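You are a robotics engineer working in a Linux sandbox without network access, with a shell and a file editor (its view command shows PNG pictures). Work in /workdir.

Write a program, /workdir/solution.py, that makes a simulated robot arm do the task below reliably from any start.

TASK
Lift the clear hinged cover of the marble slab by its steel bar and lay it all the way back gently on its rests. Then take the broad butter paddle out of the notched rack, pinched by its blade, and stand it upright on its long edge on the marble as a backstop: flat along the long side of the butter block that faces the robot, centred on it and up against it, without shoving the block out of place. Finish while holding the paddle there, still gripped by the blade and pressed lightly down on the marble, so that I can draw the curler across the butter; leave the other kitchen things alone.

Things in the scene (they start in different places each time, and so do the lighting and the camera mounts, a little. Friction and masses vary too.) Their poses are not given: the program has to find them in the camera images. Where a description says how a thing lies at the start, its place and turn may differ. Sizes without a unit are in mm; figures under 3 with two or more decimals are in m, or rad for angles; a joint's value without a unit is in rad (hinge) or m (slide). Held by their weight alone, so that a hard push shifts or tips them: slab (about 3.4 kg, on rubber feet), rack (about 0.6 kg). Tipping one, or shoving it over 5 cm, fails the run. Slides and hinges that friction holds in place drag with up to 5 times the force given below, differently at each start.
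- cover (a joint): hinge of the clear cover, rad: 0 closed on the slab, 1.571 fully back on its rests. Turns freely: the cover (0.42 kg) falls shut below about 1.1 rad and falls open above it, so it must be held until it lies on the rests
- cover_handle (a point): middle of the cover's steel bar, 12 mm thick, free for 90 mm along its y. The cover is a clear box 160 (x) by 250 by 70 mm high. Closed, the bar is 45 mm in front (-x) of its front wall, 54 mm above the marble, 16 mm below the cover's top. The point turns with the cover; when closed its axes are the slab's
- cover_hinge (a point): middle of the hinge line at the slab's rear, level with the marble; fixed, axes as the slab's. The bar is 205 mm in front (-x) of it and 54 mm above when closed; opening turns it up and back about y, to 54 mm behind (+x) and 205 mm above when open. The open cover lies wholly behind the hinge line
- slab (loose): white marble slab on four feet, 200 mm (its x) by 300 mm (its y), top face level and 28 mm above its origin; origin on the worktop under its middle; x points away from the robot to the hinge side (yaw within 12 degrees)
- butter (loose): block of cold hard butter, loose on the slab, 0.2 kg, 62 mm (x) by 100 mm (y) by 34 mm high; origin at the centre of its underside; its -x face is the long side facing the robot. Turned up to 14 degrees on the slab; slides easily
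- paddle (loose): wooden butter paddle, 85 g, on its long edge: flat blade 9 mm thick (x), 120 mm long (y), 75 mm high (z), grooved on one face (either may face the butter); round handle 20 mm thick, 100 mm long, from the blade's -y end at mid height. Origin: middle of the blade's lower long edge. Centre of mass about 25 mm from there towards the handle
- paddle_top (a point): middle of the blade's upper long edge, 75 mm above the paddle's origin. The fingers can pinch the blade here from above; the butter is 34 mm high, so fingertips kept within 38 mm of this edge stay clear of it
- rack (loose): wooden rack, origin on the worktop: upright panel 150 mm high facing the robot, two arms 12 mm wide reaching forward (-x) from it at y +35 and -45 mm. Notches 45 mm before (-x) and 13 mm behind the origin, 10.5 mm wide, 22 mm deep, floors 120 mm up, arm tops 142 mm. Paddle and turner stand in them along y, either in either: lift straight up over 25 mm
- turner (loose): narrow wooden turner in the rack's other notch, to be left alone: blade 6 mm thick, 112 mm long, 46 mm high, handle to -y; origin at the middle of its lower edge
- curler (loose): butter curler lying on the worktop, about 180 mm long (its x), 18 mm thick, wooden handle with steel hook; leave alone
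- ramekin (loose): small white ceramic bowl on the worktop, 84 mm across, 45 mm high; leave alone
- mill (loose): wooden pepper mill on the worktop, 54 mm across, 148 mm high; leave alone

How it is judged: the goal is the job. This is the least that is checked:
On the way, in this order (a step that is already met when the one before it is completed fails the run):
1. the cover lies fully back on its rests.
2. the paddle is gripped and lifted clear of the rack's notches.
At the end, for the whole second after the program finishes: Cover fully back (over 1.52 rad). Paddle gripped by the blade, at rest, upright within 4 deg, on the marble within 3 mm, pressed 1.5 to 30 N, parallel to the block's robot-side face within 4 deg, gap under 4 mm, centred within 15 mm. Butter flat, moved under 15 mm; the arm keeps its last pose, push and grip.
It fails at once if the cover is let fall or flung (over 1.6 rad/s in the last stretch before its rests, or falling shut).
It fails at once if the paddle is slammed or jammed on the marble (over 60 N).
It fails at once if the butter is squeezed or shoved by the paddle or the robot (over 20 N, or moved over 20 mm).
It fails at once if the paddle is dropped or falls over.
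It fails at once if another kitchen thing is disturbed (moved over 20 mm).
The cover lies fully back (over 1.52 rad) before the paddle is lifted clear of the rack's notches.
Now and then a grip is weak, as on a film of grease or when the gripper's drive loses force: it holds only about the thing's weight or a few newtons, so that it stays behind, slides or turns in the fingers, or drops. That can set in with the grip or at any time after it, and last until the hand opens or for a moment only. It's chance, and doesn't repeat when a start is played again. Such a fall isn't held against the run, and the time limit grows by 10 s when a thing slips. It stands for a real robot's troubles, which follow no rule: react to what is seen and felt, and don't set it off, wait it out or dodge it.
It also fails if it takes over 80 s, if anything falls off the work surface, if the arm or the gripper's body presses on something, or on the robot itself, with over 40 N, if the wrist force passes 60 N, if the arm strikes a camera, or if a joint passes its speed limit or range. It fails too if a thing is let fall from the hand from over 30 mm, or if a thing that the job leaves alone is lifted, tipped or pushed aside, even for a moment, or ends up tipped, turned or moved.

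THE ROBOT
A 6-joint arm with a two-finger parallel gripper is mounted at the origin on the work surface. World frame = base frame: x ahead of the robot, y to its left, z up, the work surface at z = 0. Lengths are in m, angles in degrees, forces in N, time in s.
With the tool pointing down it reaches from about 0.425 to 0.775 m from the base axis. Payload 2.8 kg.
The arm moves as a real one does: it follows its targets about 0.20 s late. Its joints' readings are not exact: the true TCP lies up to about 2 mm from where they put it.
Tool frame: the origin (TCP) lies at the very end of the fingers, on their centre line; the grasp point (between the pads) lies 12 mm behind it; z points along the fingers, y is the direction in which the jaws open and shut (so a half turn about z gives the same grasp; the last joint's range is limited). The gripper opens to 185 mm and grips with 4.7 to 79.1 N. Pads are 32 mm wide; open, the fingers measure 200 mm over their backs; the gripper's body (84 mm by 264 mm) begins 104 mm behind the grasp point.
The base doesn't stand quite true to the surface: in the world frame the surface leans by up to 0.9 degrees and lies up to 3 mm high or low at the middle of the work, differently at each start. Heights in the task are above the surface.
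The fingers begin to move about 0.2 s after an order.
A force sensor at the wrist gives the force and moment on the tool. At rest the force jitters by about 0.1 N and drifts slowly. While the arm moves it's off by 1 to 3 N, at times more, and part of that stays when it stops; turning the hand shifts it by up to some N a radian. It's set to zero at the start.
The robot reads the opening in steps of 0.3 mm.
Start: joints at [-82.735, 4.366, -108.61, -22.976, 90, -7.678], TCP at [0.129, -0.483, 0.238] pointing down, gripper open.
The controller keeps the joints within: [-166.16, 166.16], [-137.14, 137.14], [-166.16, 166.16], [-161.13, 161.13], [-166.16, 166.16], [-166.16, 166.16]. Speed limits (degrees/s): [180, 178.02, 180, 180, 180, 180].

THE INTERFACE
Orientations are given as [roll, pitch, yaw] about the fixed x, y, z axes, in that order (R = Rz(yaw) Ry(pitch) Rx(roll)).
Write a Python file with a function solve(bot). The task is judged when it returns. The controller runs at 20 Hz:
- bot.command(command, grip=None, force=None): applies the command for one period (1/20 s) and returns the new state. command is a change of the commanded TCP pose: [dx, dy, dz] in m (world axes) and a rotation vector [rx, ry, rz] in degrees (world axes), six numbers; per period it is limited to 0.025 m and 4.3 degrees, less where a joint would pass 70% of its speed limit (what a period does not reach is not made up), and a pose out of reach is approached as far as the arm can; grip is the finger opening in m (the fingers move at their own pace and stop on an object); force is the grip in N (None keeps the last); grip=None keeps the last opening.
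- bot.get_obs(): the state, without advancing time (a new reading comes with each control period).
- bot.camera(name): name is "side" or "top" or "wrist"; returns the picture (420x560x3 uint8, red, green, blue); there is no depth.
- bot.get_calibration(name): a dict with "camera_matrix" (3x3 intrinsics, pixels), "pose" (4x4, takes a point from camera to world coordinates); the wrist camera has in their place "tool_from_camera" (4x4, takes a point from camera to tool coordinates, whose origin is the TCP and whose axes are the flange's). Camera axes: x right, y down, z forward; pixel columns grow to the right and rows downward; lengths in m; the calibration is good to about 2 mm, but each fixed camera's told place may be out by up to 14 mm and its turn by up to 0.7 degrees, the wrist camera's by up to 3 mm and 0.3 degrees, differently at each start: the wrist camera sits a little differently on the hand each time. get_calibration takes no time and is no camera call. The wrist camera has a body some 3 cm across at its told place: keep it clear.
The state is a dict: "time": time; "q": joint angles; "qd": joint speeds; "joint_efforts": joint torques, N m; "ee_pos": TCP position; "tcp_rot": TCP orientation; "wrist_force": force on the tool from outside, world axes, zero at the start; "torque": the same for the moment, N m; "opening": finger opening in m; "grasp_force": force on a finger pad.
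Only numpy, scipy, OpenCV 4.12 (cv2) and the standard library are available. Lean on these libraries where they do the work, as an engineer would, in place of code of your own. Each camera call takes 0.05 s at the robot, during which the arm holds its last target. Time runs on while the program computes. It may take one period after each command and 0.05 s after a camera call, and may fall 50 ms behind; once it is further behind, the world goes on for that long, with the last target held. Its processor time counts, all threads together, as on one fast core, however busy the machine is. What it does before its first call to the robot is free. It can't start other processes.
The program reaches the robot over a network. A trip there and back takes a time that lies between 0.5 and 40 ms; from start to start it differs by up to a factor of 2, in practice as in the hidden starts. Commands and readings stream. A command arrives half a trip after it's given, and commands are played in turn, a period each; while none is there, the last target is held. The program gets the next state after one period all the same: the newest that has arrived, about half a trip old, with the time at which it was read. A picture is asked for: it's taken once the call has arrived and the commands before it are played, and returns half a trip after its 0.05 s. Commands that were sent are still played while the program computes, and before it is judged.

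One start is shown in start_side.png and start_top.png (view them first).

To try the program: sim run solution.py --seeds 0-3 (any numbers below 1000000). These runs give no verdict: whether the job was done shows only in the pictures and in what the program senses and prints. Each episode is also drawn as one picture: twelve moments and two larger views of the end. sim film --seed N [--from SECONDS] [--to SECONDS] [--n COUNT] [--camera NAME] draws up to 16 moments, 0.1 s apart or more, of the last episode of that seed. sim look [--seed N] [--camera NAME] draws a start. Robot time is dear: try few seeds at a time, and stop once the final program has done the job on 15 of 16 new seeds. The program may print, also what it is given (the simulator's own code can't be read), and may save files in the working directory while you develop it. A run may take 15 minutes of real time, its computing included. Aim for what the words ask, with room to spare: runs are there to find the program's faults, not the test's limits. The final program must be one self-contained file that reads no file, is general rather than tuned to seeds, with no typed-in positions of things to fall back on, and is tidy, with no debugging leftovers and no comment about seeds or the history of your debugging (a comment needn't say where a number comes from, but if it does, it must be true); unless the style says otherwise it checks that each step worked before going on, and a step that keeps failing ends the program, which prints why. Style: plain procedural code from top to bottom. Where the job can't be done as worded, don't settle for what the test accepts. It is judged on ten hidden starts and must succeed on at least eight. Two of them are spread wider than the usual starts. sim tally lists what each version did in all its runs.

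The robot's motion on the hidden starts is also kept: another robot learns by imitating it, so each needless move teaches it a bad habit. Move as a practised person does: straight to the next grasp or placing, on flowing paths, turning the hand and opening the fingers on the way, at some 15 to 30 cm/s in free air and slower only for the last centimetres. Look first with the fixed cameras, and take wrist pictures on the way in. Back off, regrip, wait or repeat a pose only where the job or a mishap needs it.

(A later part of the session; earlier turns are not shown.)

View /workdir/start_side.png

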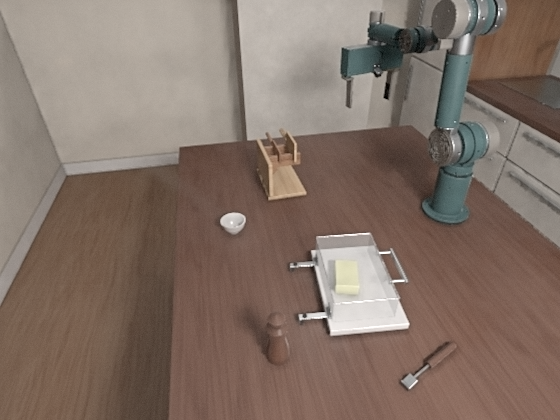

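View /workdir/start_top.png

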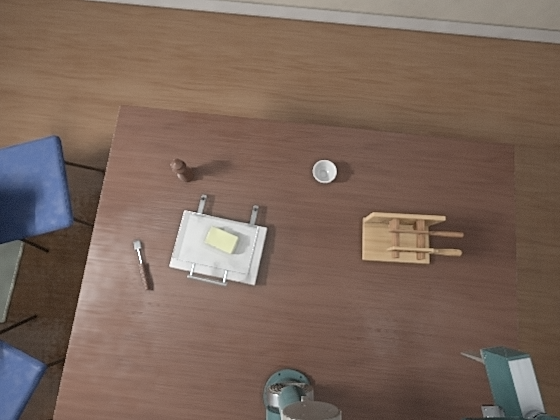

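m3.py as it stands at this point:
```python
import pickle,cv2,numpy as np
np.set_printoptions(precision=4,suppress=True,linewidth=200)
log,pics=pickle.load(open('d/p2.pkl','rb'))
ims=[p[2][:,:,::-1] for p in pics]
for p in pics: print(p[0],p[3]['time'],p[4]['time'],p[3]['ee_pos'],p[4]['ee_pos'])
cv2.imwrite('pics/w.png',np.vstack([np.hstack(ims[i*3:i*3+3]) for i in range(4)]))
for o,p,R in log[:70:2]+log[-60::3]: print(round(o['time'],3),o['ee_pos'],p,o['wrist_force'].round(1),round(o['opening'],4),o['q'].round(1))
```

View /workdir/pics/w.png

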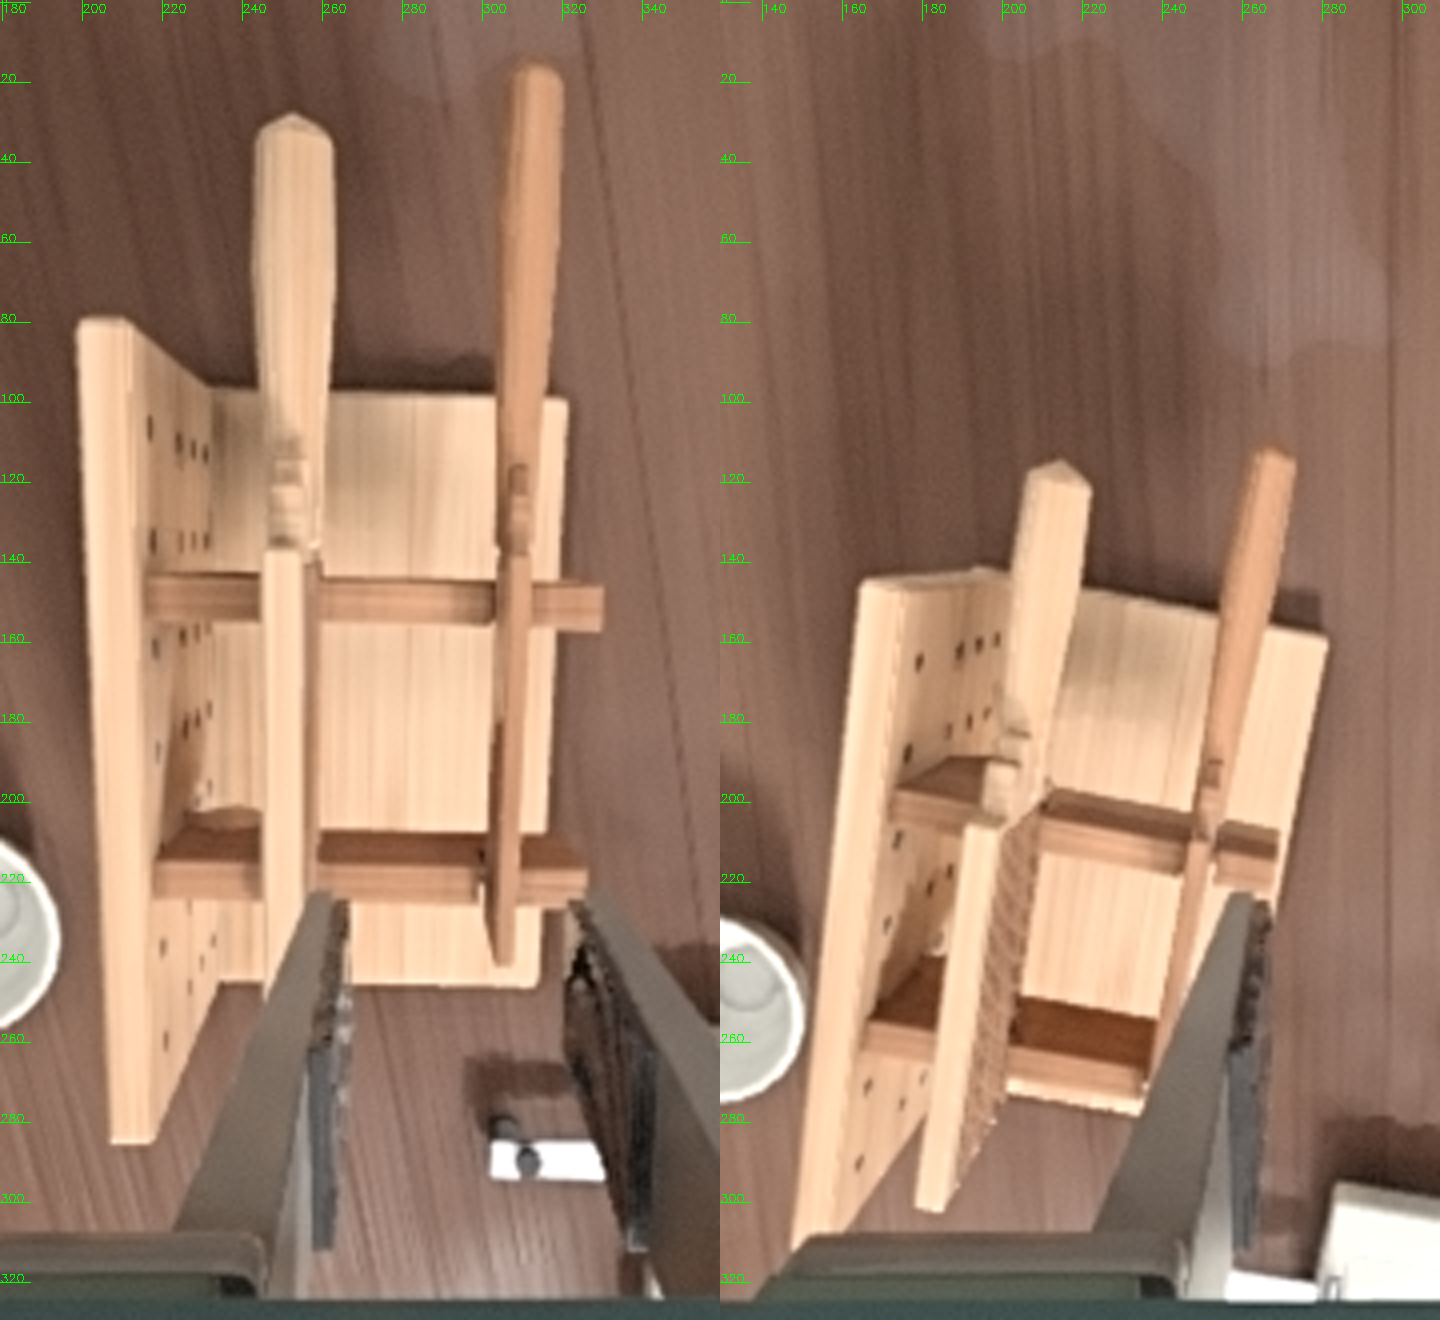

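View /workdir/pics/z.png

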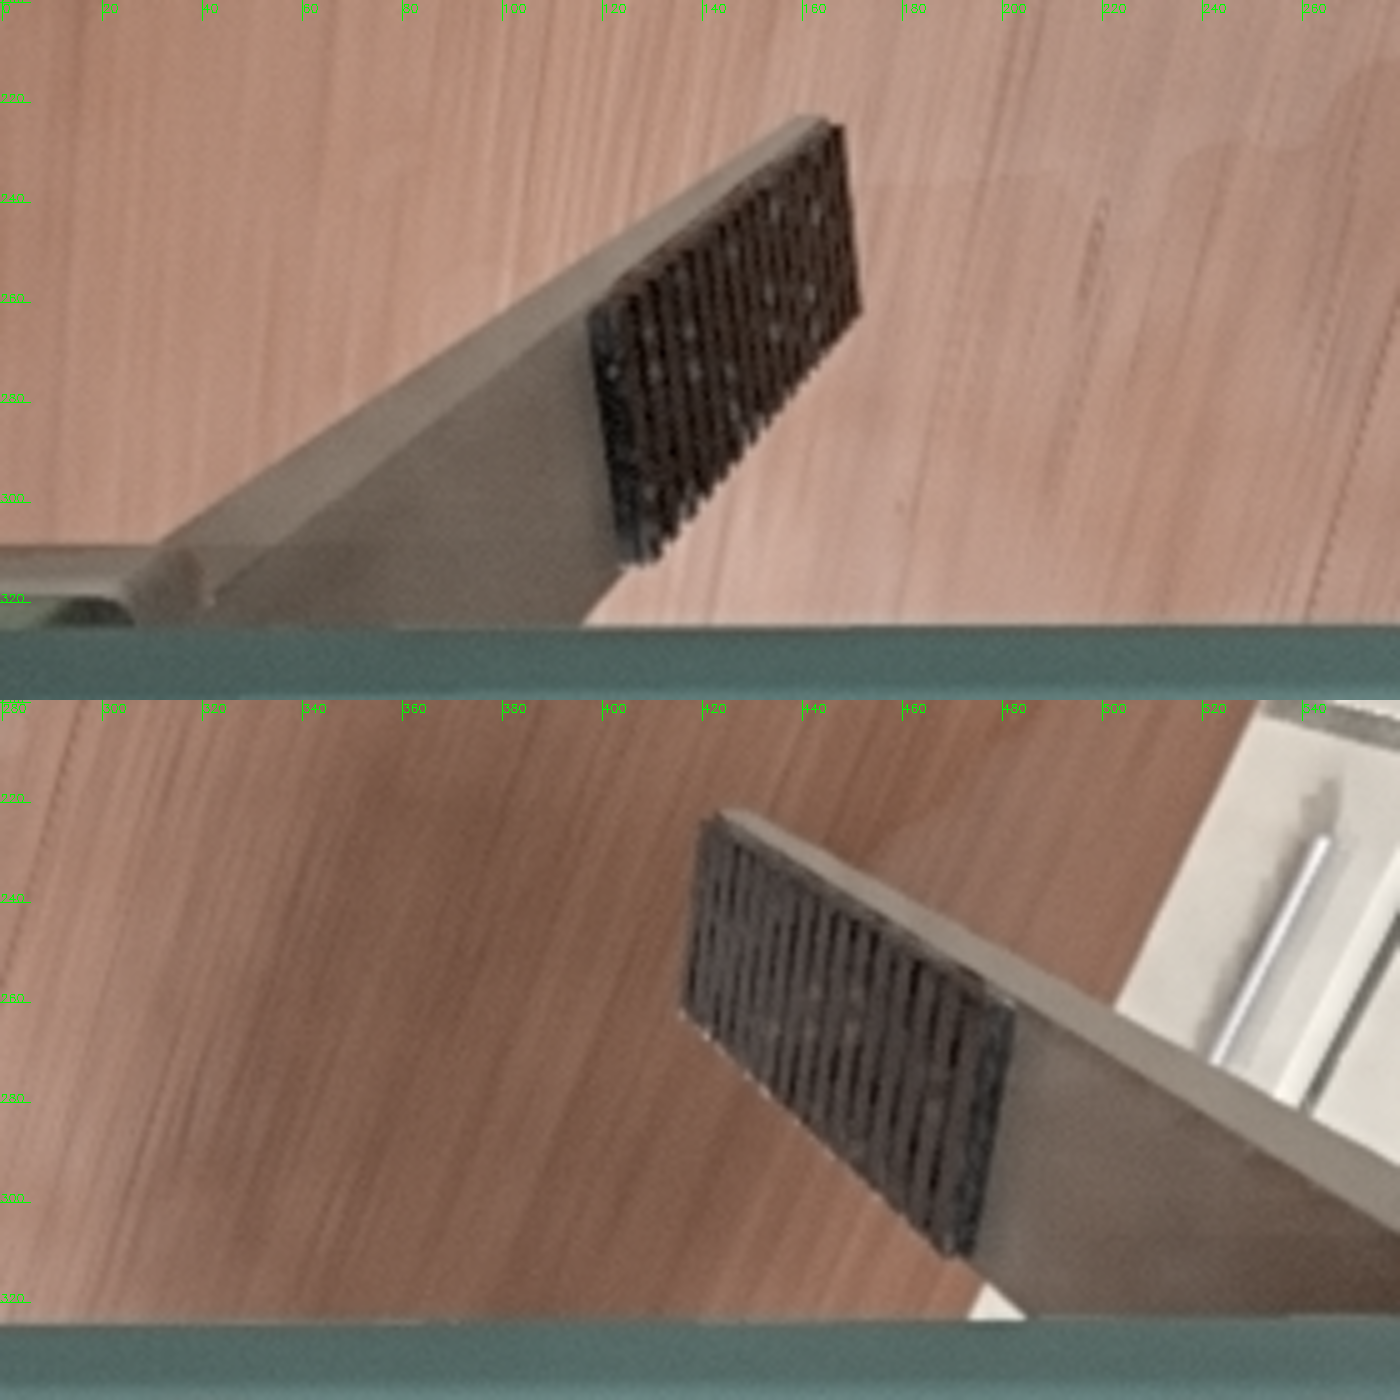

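```bash
cd /workdir; cat > m5.py <<'E'
import pickle,cv2,numpy as np
from scipy.spatial.transform import Rotation as Ro
np.set_printoptions(precision=1,suppress=True,linewidth=200)
log,pics=pickle.load(open('d/p2.pkl','rb'))
def ray(i,uv):
    p=pics[i];o=p[4];T=np.eye(4);T[:3,:3]=Ro.from_euler('xyz',o['tcp_rot'],degrees=True).as_matrix();T[:3,3]=o['ee_pos']
    T=T@p[5]['tool_from_camera']; d=T[:3,:3]@np.linalg.inv(p[5]['camera_matrix'])@np.r_[uv,1]; return T[:3,3],d/np.linalg.norm(d)
def tri(*a):
    A=np.zeros((3,3));b=np.zeros(3)
    for i,uv in a:
        c,d=ray(i,uv);M=np.eye(3)-np.outer(d,d);A+=M;b+=M@c
    return np.linalg.solve(A,b)*1e3
def bk(i,uv,z):
    c,d=ray(i,uv);return (c+d*(z-c[2])/d[2])*1e3
R=Ro.from_euler('z',11,degrees=True).as_matrix()
for n,p in dict(pan_rear=tri((1,(199,79)),(0,(165,144.5))),pan_front=tri((1,(212,79.3)),(0,(174,145.5))),base_f=tri((1,(321.5,99.5)),(0,(281.5,159))),base_f2=tri((1,(314,246)),(0,(235,278))),
 pr2=bk(1,(207,285),.15),pf2=bk(1,(217.5,285),.15),tip=tri((1,(252.5,27.5)),(0,(215,114))),ttip=tri((1,(314,15)),(0,(268,110.5))),bl=tri((1,(250,137)),(0,(195.5,205.5))),bl2=bk(0,(182,302),.195),
 baser=bk(0,(193,141.5),.012),arm=bk(1,(330,146.5),.142),arm2=bk(1,(326,217),.142)).items(): print(n,p,R@p)
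for uv in [(243.5,33),(262.5,33),(242.5,66),(263.5,66),(244,100),(262,100),(246,130),(260,130)]: print(R@bk(1,uv,.1575))
for uv in [(308,20),(320.5,20),(305,60),(319,60),(303.7,100),(316,100)]: print(R@bk(1,uv,.143))
print('slab')
for n,p in dict(c1=tri((9,(297,58)),(10,(367,68))),c2=tri((9,(92,56)),(10,(226,66))),bar=tri((9,(316,152)),(10,(386,130))),bar2=tri((9,(310,292)),(10,(378,226))),cov=tri((9,(46,63)),(10,(223,73))),rest=tri((9,(41,112)),(10,(188,105))),rest2=tri((9,(70,285)),(10,(197,230)))).items(): print(n,p,R@p)
ims=[]
for i in range(12):
    im=pickle.load(open(f'd/s{i}.pkl','rb'))['wrist'][0].astype(np.float32)
    ch=np.log((im[...,0]+8)/(im[...,2]+8))
    ims.append(np.hstack([im[205:335,:,::-1],np.dstack([np.clip(ch[205:335]*400+30,0,255)]*3)]))
cv2.imwrite('pics/z.png',np.vstack(ims))
E
python3 m5.py
```

View /workdir/pics/z.png

```text
pan_rear [ 695.8 -266.7  151.8] [ 733.9 -129.   151.8]
pan_front [ 683.9 -264.8  152.1] [ 721.9 -129.5  152.1]
base_f [ 555.9 -237.4    9.8] [ 591.  -127.     9.8]
base_f2 [613.5 -82.5 156.7] [617.9  36.1 156.7]
pr2 [741.7 -41.1 150. ] [735.9 101.2 150. ]
pf2 [729.3 -38.9 150. ] [723.3 101.  150. ]
tip [ 633.2 -301.3  157.2] [ 679.1 -174.9  157.2]
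ttip [ 572.3 -305.6  145.8] [ 620.1 -190.8  145.8]
bl [ 652.4 -201.6  192.6] [678.9 -73.4 192.6]
bl2 [676.1 -83.1 195. ] [679.5  47.4 195. ]
baser [ 702.5 -266.6   12. ] [ 740.4 -127.6   12. ]
arm [ 573.  -176.6  142. ] [596.2 -64.  142. ]
arm2 [588.5 -97.8 142. ] [596.3  16.3 142. ]
[ 687.8 -170.   157.5]
[ 669.6 -170.3  157.5]
[ 689.2 -140.8  157.5]
[ 668.5 -141.1  157.5]
[ 688.1 -109.1  157.5]
[ 669.9 -109.4  157.5]
[686.4 -79.9 157.5]
[671.9 -80.1 157.5]
[ 625.3 -187.   143. ]
[ 612.8 -187.3  143. ]
[ 626.9 -150.5  143. ]
[ 612.6 -150.7  143. ]
[ 626.8 -111.7  143. ]
[ 613.9 -111.9  143. ]
slab
c1 [356.1  52.4  25. ] [339.5 119.4  25. ]
c2 [553.9  15.4  25.6] [540.8 120.9  25.6]
bar [357.1 140.7  83.1] [323.7 206.3  83.1]
bar2 [382.7 266.2  93.3] [324.9 334.4  93.3]
cov [549.1  39.5 101.1] [531.5 143.5 101.1]
rest [618.9  57.8  30.1] [596.5 174.8  30.1]
rest2 [649.1 243.7  37.3] [590.7 363.   37.3]
[ WARN:0@1.000] global loadsave.cpp:1063 imwrite_ Unsupported depth image for selected encoder is fallbacked to CV_8U.
```

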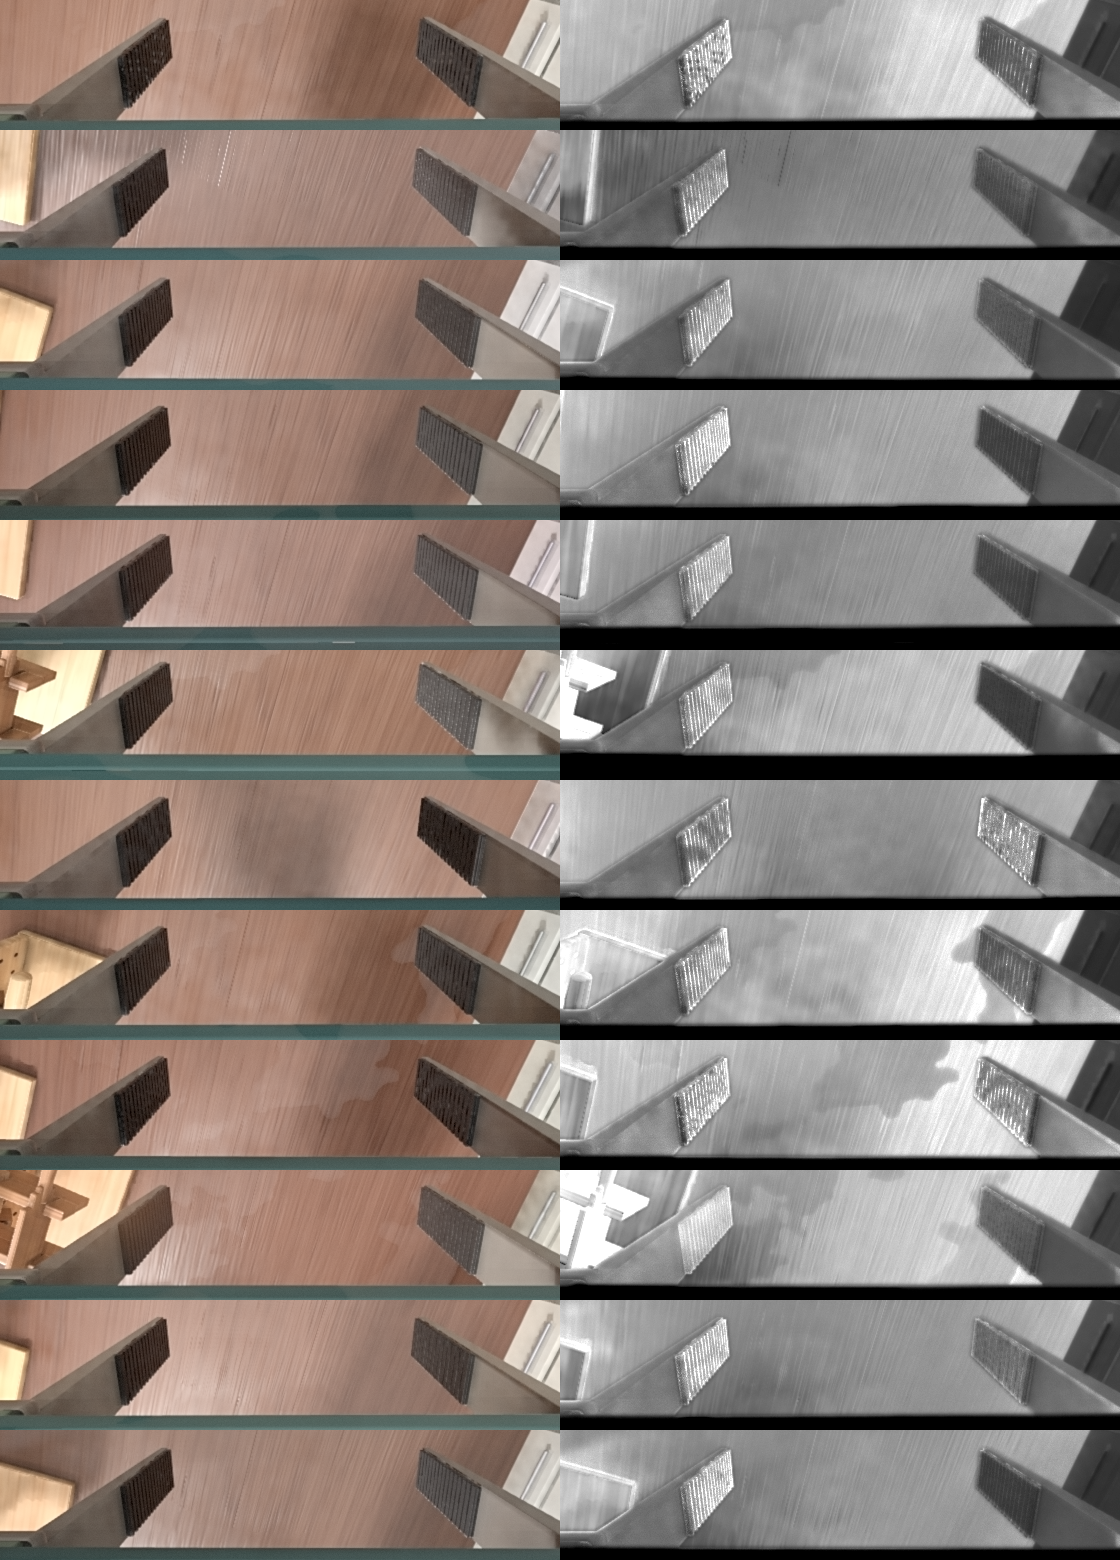

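```bash
cd /workdir; cat > vis.py <<'E'
import cv2
import numpy as np
from scipy.optimize import least_squares
from scipy.spatial.transform import Rotation

cv2.setNumThreads(1)

# ---------------------------------------------------------------- shapes
# A shape is a list of convex parts, each an array of corner points (m).


def box(x0, x1, y0, y1, z0, z1):
    return np.array([[x, y, z] for x in (x0, x1) for y in (y0, y1) for z in (z0, z1)])


def rod(x, z, *sections):
    """A round part along y, through the given (y, radius) sections."""
    turns = np.linspace(0, 2 * np.pi, 12, endpoint=False)
    return np.array([[x + r * np.cos(a), y, z + r * np.sin(a)] for y, r in sections for a in turns])


def moved(shape, offset):
    return [part + offset for part in shape]


MARBLE_Z = 0.028
HINGE = np.array([0.090, 0.0, MARBLE_Z])
BAR_SHUT = np.array([-0.205, 0.0, 0.054])
NOTCHES = (np.array([-0.045, 0.0, 0.120]), np.array([0.013, 0.0, 0.120]))
BLADE_HEIGHT = 0.075
BLADE_THICKNESS = 0.009
BUTTER_WIDTH = 0.062

SLAB = [box(-0.100, 0.100, -0.150, 0.150, 0.008, MARBLE_Z)]
SLAB_FITTINGS = [box(-0.123, -0.107, -0.067, 0.067, 0.074, 0.090),
                 box(0.090, 0.165, -0.108, -0.080, 0.010, 0.040),
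                 box(0.090, 0.165, 0.080, 0.108, 0.010, 0.040)]
BUTTER = [box(-0.031, 0.031, -0.050, 0.050, 0.0, 0.034)]
RACK = [box(-0.075, 0.075, -0.115, 0.115, 0.0, 0.012),
        box(0.056, 0.068, -0.115, 0.115, 0.012, 0.150)]
RACK_ARMS = [box(-0.070, 0.056, y - 0.006, y + 0.006, 0.105, 0.142) for y in (0.035, -0.045)]
PADDLE = [box(-0.0045, 0.0045, -0.060, 0.060, 0.0, BLADE_HEIGHT),
          rod(0.0, 0.0375, (-0.060, 0.007), (-0.125, 0.010), (-0.156, 0.009), (-0.160, 0.001))]
TURNER = [box(-0.003, 0.003, -0.056, 0.056, 0.0, 0.046),
          rod(0.0, 0.023, (-0.056, 0.005), (-0.137, 0.007), (-0.176, 0.006))]

# Weights of red, green and blue that make a thing brighter than what lies around it.
WHITE = (0.0, 0.5, 0.5)
WOOD = (0.0, 1.6, -0.8)
YELLOW = (0.5, 1.5, -2.0)
RUBBER = (-1.6, 0.0, 0.6)


def fingers(opening):
    """The two fingers in the tool frame, a little oversize."""
    inner = opening / 2 - 0.002
    finger = np.vstack([box(-0.019, 0.019, inner, inner + 0.012, -0.002, 0.002),
                        box(-0.019, 0.019, inner, inner + 0.018, -0.118, -0.116)])
    return [finger, finger * [1, -1, 1]]


def pads(opening):
    pad = box(-0.015, 0.015, opening / 2, opening / 2 + 0.003, -0.048, 0.0)
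    return [pad, pad * [1, -1, 1]]


# ---------------------------------------------------------------- geometry
# A pose is [x, y, z, yaw] of a thing that stands upright.


def turn(yaw):
    c, s = np.cos(yaw), np.sin(yaw)
    return np.array([[c, -s, 0.0], [s, c, 0.0], [0.0, 0.0, 1.0]])


def place(pose, points):
    return np.asarray(points) @ turn(pose[3]).T + pose[:3]


def placed(pose, shape):
    return [place(pose, part) for part in shape]


def project(view, points):
    p = points @ view["P"][:, :3].T + view["P"][:, 3]
    return p[..., :2] / np.maximum(p[..., 2:], 0.01)


# ---------------------------------------------------------------- vision


def make_view(image, matrix, camera_pose):
    return {"image": image.astype(np.float32), "P": matrix @ np.linalg.inv(camera_pose)[:3],
            "blind": np.zeros(image.shape[:2], np.uint8)}


def paint(mask, view, shape):
    for part in shape:
        cv2.fillConvexPoly(mask, cv2.convexHull(np.rint(project(view, part)).astype(np.int32)), 1)
    return mask


def channel(view, tint):
    return cv2.GaussianBlur(view["image"] @ np.float32(tint), (0, 0), 0.8)


def sample(image, pixels, outside=0):
    return cv2.remap(image, pixels.astype(np.float32), None, cv2.INTER_LINEAR, borderValue=outside)


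def outline(view, shape, pose, others=()):
    """Points on the shape's visible outline (its own frame) and their outward image normals."""
    points, normals = [], []
    for part in shape:
        pixels = project(view, place(pose, part))
        hull = cv2.convexHull(pixels.astype(np.float32), returnPoints=False).ravel()
        for a, b in zip(hull, np.roll(hull, -1)):
            along = pixels[b] - pixels[a]
            length = np.hypot(*along)
            count = min(int(length / 3), 50)
            if count:
                share = (np.arange(count)[:, None] + 0.5) / count
                points.append(part[a] + share * (part[b] - part[a]))
                normals.append(np.tile([along[1] / length, -along[0] / length], (count, 1)))
    points, normals = np.vstack(points), np.vstack(normals)
    pixels = project(view, place(pose, points))
    covered = paint(view["blind"].copy(), view, placed(pose, shape) + list(others))
    free = (sample(covered, (pixels + 3 * normals)[None], 1)[0] == 0) & (
        sample(view["blind"], (pixels - 3 * normals)[None], 1)[0] == 0)
    return points[free], normals[free]


def search(view, shape, pose, tint, reach, step, yaws=(0.0,), others=()):
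    """The pose on a grid around the given one at which the outline has most contrast."""
    image = cv2.GaussianBlur(channel(view, tint), (0, 0), 1.0)
    steps = np.arange(-reach, reach + step / 2, step)
    shifts = np.array([[x, y, 0.0] for x in steps for y in steps])
    best, best_pose = 0.0, pose
    for yaw in yaws:
        turned = pose + [0, 0, 0, yaw]
        points, normals = outline(view, shape, turned, others)
        if len(points) < 10:
            continue
        points, normals = points[::2], normals[::2]
        pixels = project(view, place(turned, points) + shifts[:, None])
        contrast = sample(image, pixels - 2 * normals) - sample(image, pixels + 2 * normals)
        score = np.tanh(contrast / 60).mean(axis=1)
        if score.max() > best:
            best, best_pose = score.max(), turned + np.append(shifts[score.argmax()], 0.0)
    return best_pose, best


def fit(view, shape, pose, tint, slack, others=()):
    """Fit the outline to the picture's edges; slack says how far each pose value may give.

    Returns the pose and the share of the outline that lies on an edge."""
    image = channel(view, tint)
    start, slack = pose, np.asarray(slack)
    for width in (5, 3):
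        points, normals = outline(view, shape, pose, others)
        if len(points) < 10:
            return start, 0.0
        pixels = project(view, place(pose, points))
        offsets = np.arange(-width - 1, width + 2)
        profile = sample(image, pixels[:, None] + offsets[:, None] * normals[:, None])
        fall = profile[:, :-1] - profile[:, 1:]
        peak = 1 + fall[:, 1:-1].argmax(axis=1)
        before, top, after = (fall[np.arange(len(peak)), peak + k] for k in (-1, 0, 1))
        found = (top > 5) & (top >= before) & (top >= after)
        if found.sum() < 10:
            return start, 0.0
        shift = offsets[peak] + 0.5 + 0.5 * (before - after) / np.minimum(before - 2 * top + after, -1e-3)
        edges = (pixels + shift[:, None] * normals)[found]
        points, normals = points[found], normals[found]

        def misfit(change):
            seen = project(view, place(start + change * slack, points))
            return np.append(((seen - edges) * normals).sum(axis=1), np.repeat(change / 2, 8))

        result = least_squares(misfit, (pose - start) / slack, loss="cauchy", f_scale=0.7, max_nfev=8)
        pose = start + result.x * slack
    view['dbg']=view.get('dbg',[])+[(edges,result.fun[:len(edges)],normals)]
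    return pose, np.sum(np.abs(result.fun[:len(edges)]) < 1.2) / len(found)


def find_patch(view, tint, height, size, avoid=None):
    """Where in the arm's reach a patch of this size stands out most from its surroundings."""
    cell = 0.005
    x, y = np.meshgrid(np.arange(0.15, 1.0, cell), np.arange(-0.75, 0.75, cell), indexing="ij")
    plan = sample(channel(view, tint), project(view, np.dstack([x, y, np.full_like(x, height)])))
    inner = (int(size[1] / cell), int(size[0] / cell))
    score = cv2.blur(plan, inner) - cv2.blur(plan, (inner[0] + 16, inner[1] + 16))
    allowed = (np.abs(np.hypot(x, y) - 0.6) < 0.25) & (x > 0.25)
    if avoid is not None:
        allowed &= np.hypot(x - avoid[0], y - avoid[1]) > 0.17
    best = np.where(allowed, score, -np.inf).argmax()
    return np.array([x.flat[best], y.flat[best], 0.0, 0.0])


def loaded_rack(notch):
    """The rack with the paddle in the given notch and the turner in the other."""
    return RACK + RACK_ARMS + moved(PADDLE, NOTCHES[notch]) + moved(TURNER, NOTCHES[1 - notch])
E
cat > tv.py <<'E'
from vis import *
import pickle,time
np.set_printoptions(precision=4,suppress=True,linewidth=200)
def draw(view,c=None,size=None,f=3):
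    im=cv2.resize(view['image'].astype(np.uint8)[:,:,::-1],None,fx=f,fy=f,interpolation=cv2.INTER_CUBIC)
    for e,r,n in view.get('dbg',[]):
        for p,q,m in zip(e,r,n):
            cv2.circle(im,tuple(np.rint((p+q*m+.5)*f-.5).astype(int)),1,(0,200,0) if abs(q)<1.2 else (0,0,255),-1)
    if c is not None: im=cv2.getRectSubPix(im,(size[0]*f,size[1]*f),(float(c[0]*f),float(c[1]*f)))
    return im
if __name__=='__main__':
  out=[];o2=[];E=[]
  for i in range(12):
    D=pickle.load(open(f'd/s{i}.pkl','rb')); im,cal=D['top']
    t=time.time()
    v=make_view(im,cal['camera_matrix'],cal['pose'])
    yaws=np.radians(np.arange(-28,29,4))
    s=find_patch(v,WHITE,.028,(.2,.3)); s,sc=search(v,SLAB,s,WHITE,.032,.004,yaws); s,q=fit(v,SLAB,s,WHITE,[.02,.02,.0005,.1],placed(s,SLAB_FITTINGS))
    r0=find_patch(v,WOOD,.04,(.15,.23),s)
    res=[search(v,loaded_rack(n),r0,WOOD,.04,.004,yaws) for n in (0,1)]
    fs=[fit(v,loaded_rack(n),res[n][0],WOOD,[.02,.02,.0005,.1]) for n in (0,1)]
    print(i,s,round(sc,2),round(q,2),fs[0][0],fs[0][0][:2]-r0[:2],[round(float(r[1]),2) for r in res+fs],round(time.time()-t,2))
    del v['dbg'][1+int(fs[0][1]>fs[1][1])]
    out.append(draw(v,project(v,(s[:3]+r0[:3])/2)+[15,0],(290,130),2))
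    im,cal=D['wrist']; v=make_view(im,cal['camera_matrix'],cal['tool_from_camera'])
    o=D['obs']['opening']
    v['blind'][:226]=1; v['blind'][312:]=1
    fing=[box(-.013,.02,sg*(o/2+.003),sg*(o/2+.02),-.12,-.003) for sg in (1,-1)]+[box(.012,.03,sg*(o/2),sg*(o/2+.02),-.12,-.003) for sg in (1,-1)]
    p,q=fit(v,pads(o),np.zeros(4),RUBBER,[.003,.003,.003,.002],fing); E.append(np.r_[p*1e3,q])
    o2.append(draw(v,(295,270),(400,110),2))
  print(np.array(E).round(2),np.mean(E,0))
  cv2.imwrite('pics/z.png',np.vstack([np.hstack(out[i:i+3]) for i in range(0,12,3)]))
  cv2.imwrite('pics/w.png',np.vstack([np.hstack(o2[i:i+2]) for i in range(0,12,2)]))
E
python3 tv.py
```

View /workdir/pics/z.png

View /workdir/pics/w.png

```text
0 [ 0.4944  0.1832  0.0001 -0.2086] 0.93 1.0 [ 0.6598 -0.1394  0.     -0.2084] [ 0.0098 -0.0094] [0.8, 0.86, 0.85, 1.0] 0.44
1 [0.477  0.293  0.     0.1798] 0.89 0.85 [ 0.5575 -0.2863 -0.     -0.0284] [-0.0175 -0.0113] [0.74, 0.72, 0.96, 0.78] 0.42
2 [ 0.5466  0.2028  0.0001 -0.1686] 0.89 0.99 [ 0.5752 -0.1714  0.     -0.1615] [-0.0048 -0.0114] [0.78, 0.81, 0.83, 0.98] 0.43
3 [0.6048 0.1779 0.     0.0347] 0.87 0.94 [ 0.6316 -0.2502  0.     -0.0511] [ 0.0016 -0.0102] [0.82, 0.79, 1.0, 0.85] 0.42
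4 [ 0.5217  0.0892 -0.     -0.1787] 0.88 0.99 [ 0.5636 -0.3311 -0.     -0.0651] [ 0.0036 -0.0161] [0.77, 0.75, 0.96, 0.8] 0.44
5 [ 0.5457  0.2543 -0.     -0.0976] 0.87 0.95 [ 0.4749 -0.3205 -0.     -0.141 ] [-0.0151 -0.0155] [0.8, 0.84, 0.88, 0.96] 0.44
6 [ 0.4779  0.2176  0.0001 -0.0467] 0.9 1.0 [ 0.6472 -0.2024  0.0001  0.0653] [ 0.0022 -0.0074] [0.76, 0.78, 0.81, 0.97] 0.43
7 [ 0.492   0.2782  0.     -0.1046] 0.91 0.99 [ 0.4573 -0.1943 -0.     -0.1197] [-0.0077 -0.0093] [0.82, 0.81, 1.0, 0.87] 0.43
8 [0.5979 0.1418 0.0001 0.1117] 0.89 0.81 [ 0.5819 -0.1915  0.     -0.1295] [-0.0081 -0.0115] [0.88, 0.87, 0.99, 0.85] 0.42
9 [ 0.6046  0.2253 -0.      0.1044] 0.82 0.93 [ 0.4475 -0.3347  0.     -0.1815] [-0.0125 -0.0147] [0.77, 0.81, 0.84, 0.95] 0.44
10 [ 0.5492  0.1676  0.     -0.1489] 0.9 0.99 [ 0.5848 -0.1585  0.     -0.1041] [-0.0102 -0.0085] [0.82, 0.79, 1.0, 0.86] 0.39
11 [ 0.5025  0.2619 -0.     -0.1863] 0.91 1.0 [ 0.5015 -0.1659  0.     -0.0424] [-0.0135 -0.0109] [0.81, 0.8, 0.98, 0.83] 0.4
[[-0.33  1.93 -3.52 -1.26  0.96]
 [-0.07 -0.82 -2.87 -0.83  0.95]
 [-0.96  1.77 -1.98  0.71  0.95]
 [ 1.45  1.22 -3.94 -0.81  0.96]
 [ 2.01  1.4  -0.32 -1.46  0.96]
 [ 3.49  1.9  -1.13  0.01  0.98]
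 [ 0.91  2.07 -4.58 -0.79  0.94]
 [ 1.    0.69 -3.32 -0.78  0.96]
 [ 0.38  0.31 -2.94  0.83  0.96]
 [ 1.31  2.56 -3.08 -0.38  0.98]
 [-0.45 -0.86 -0.83 -1.14  0.94]
 [-1.03  2.52 -1.67  0.38  0.95]] [ 0.642   1.2237 -2.5164 -0.4598  0.9584]
```

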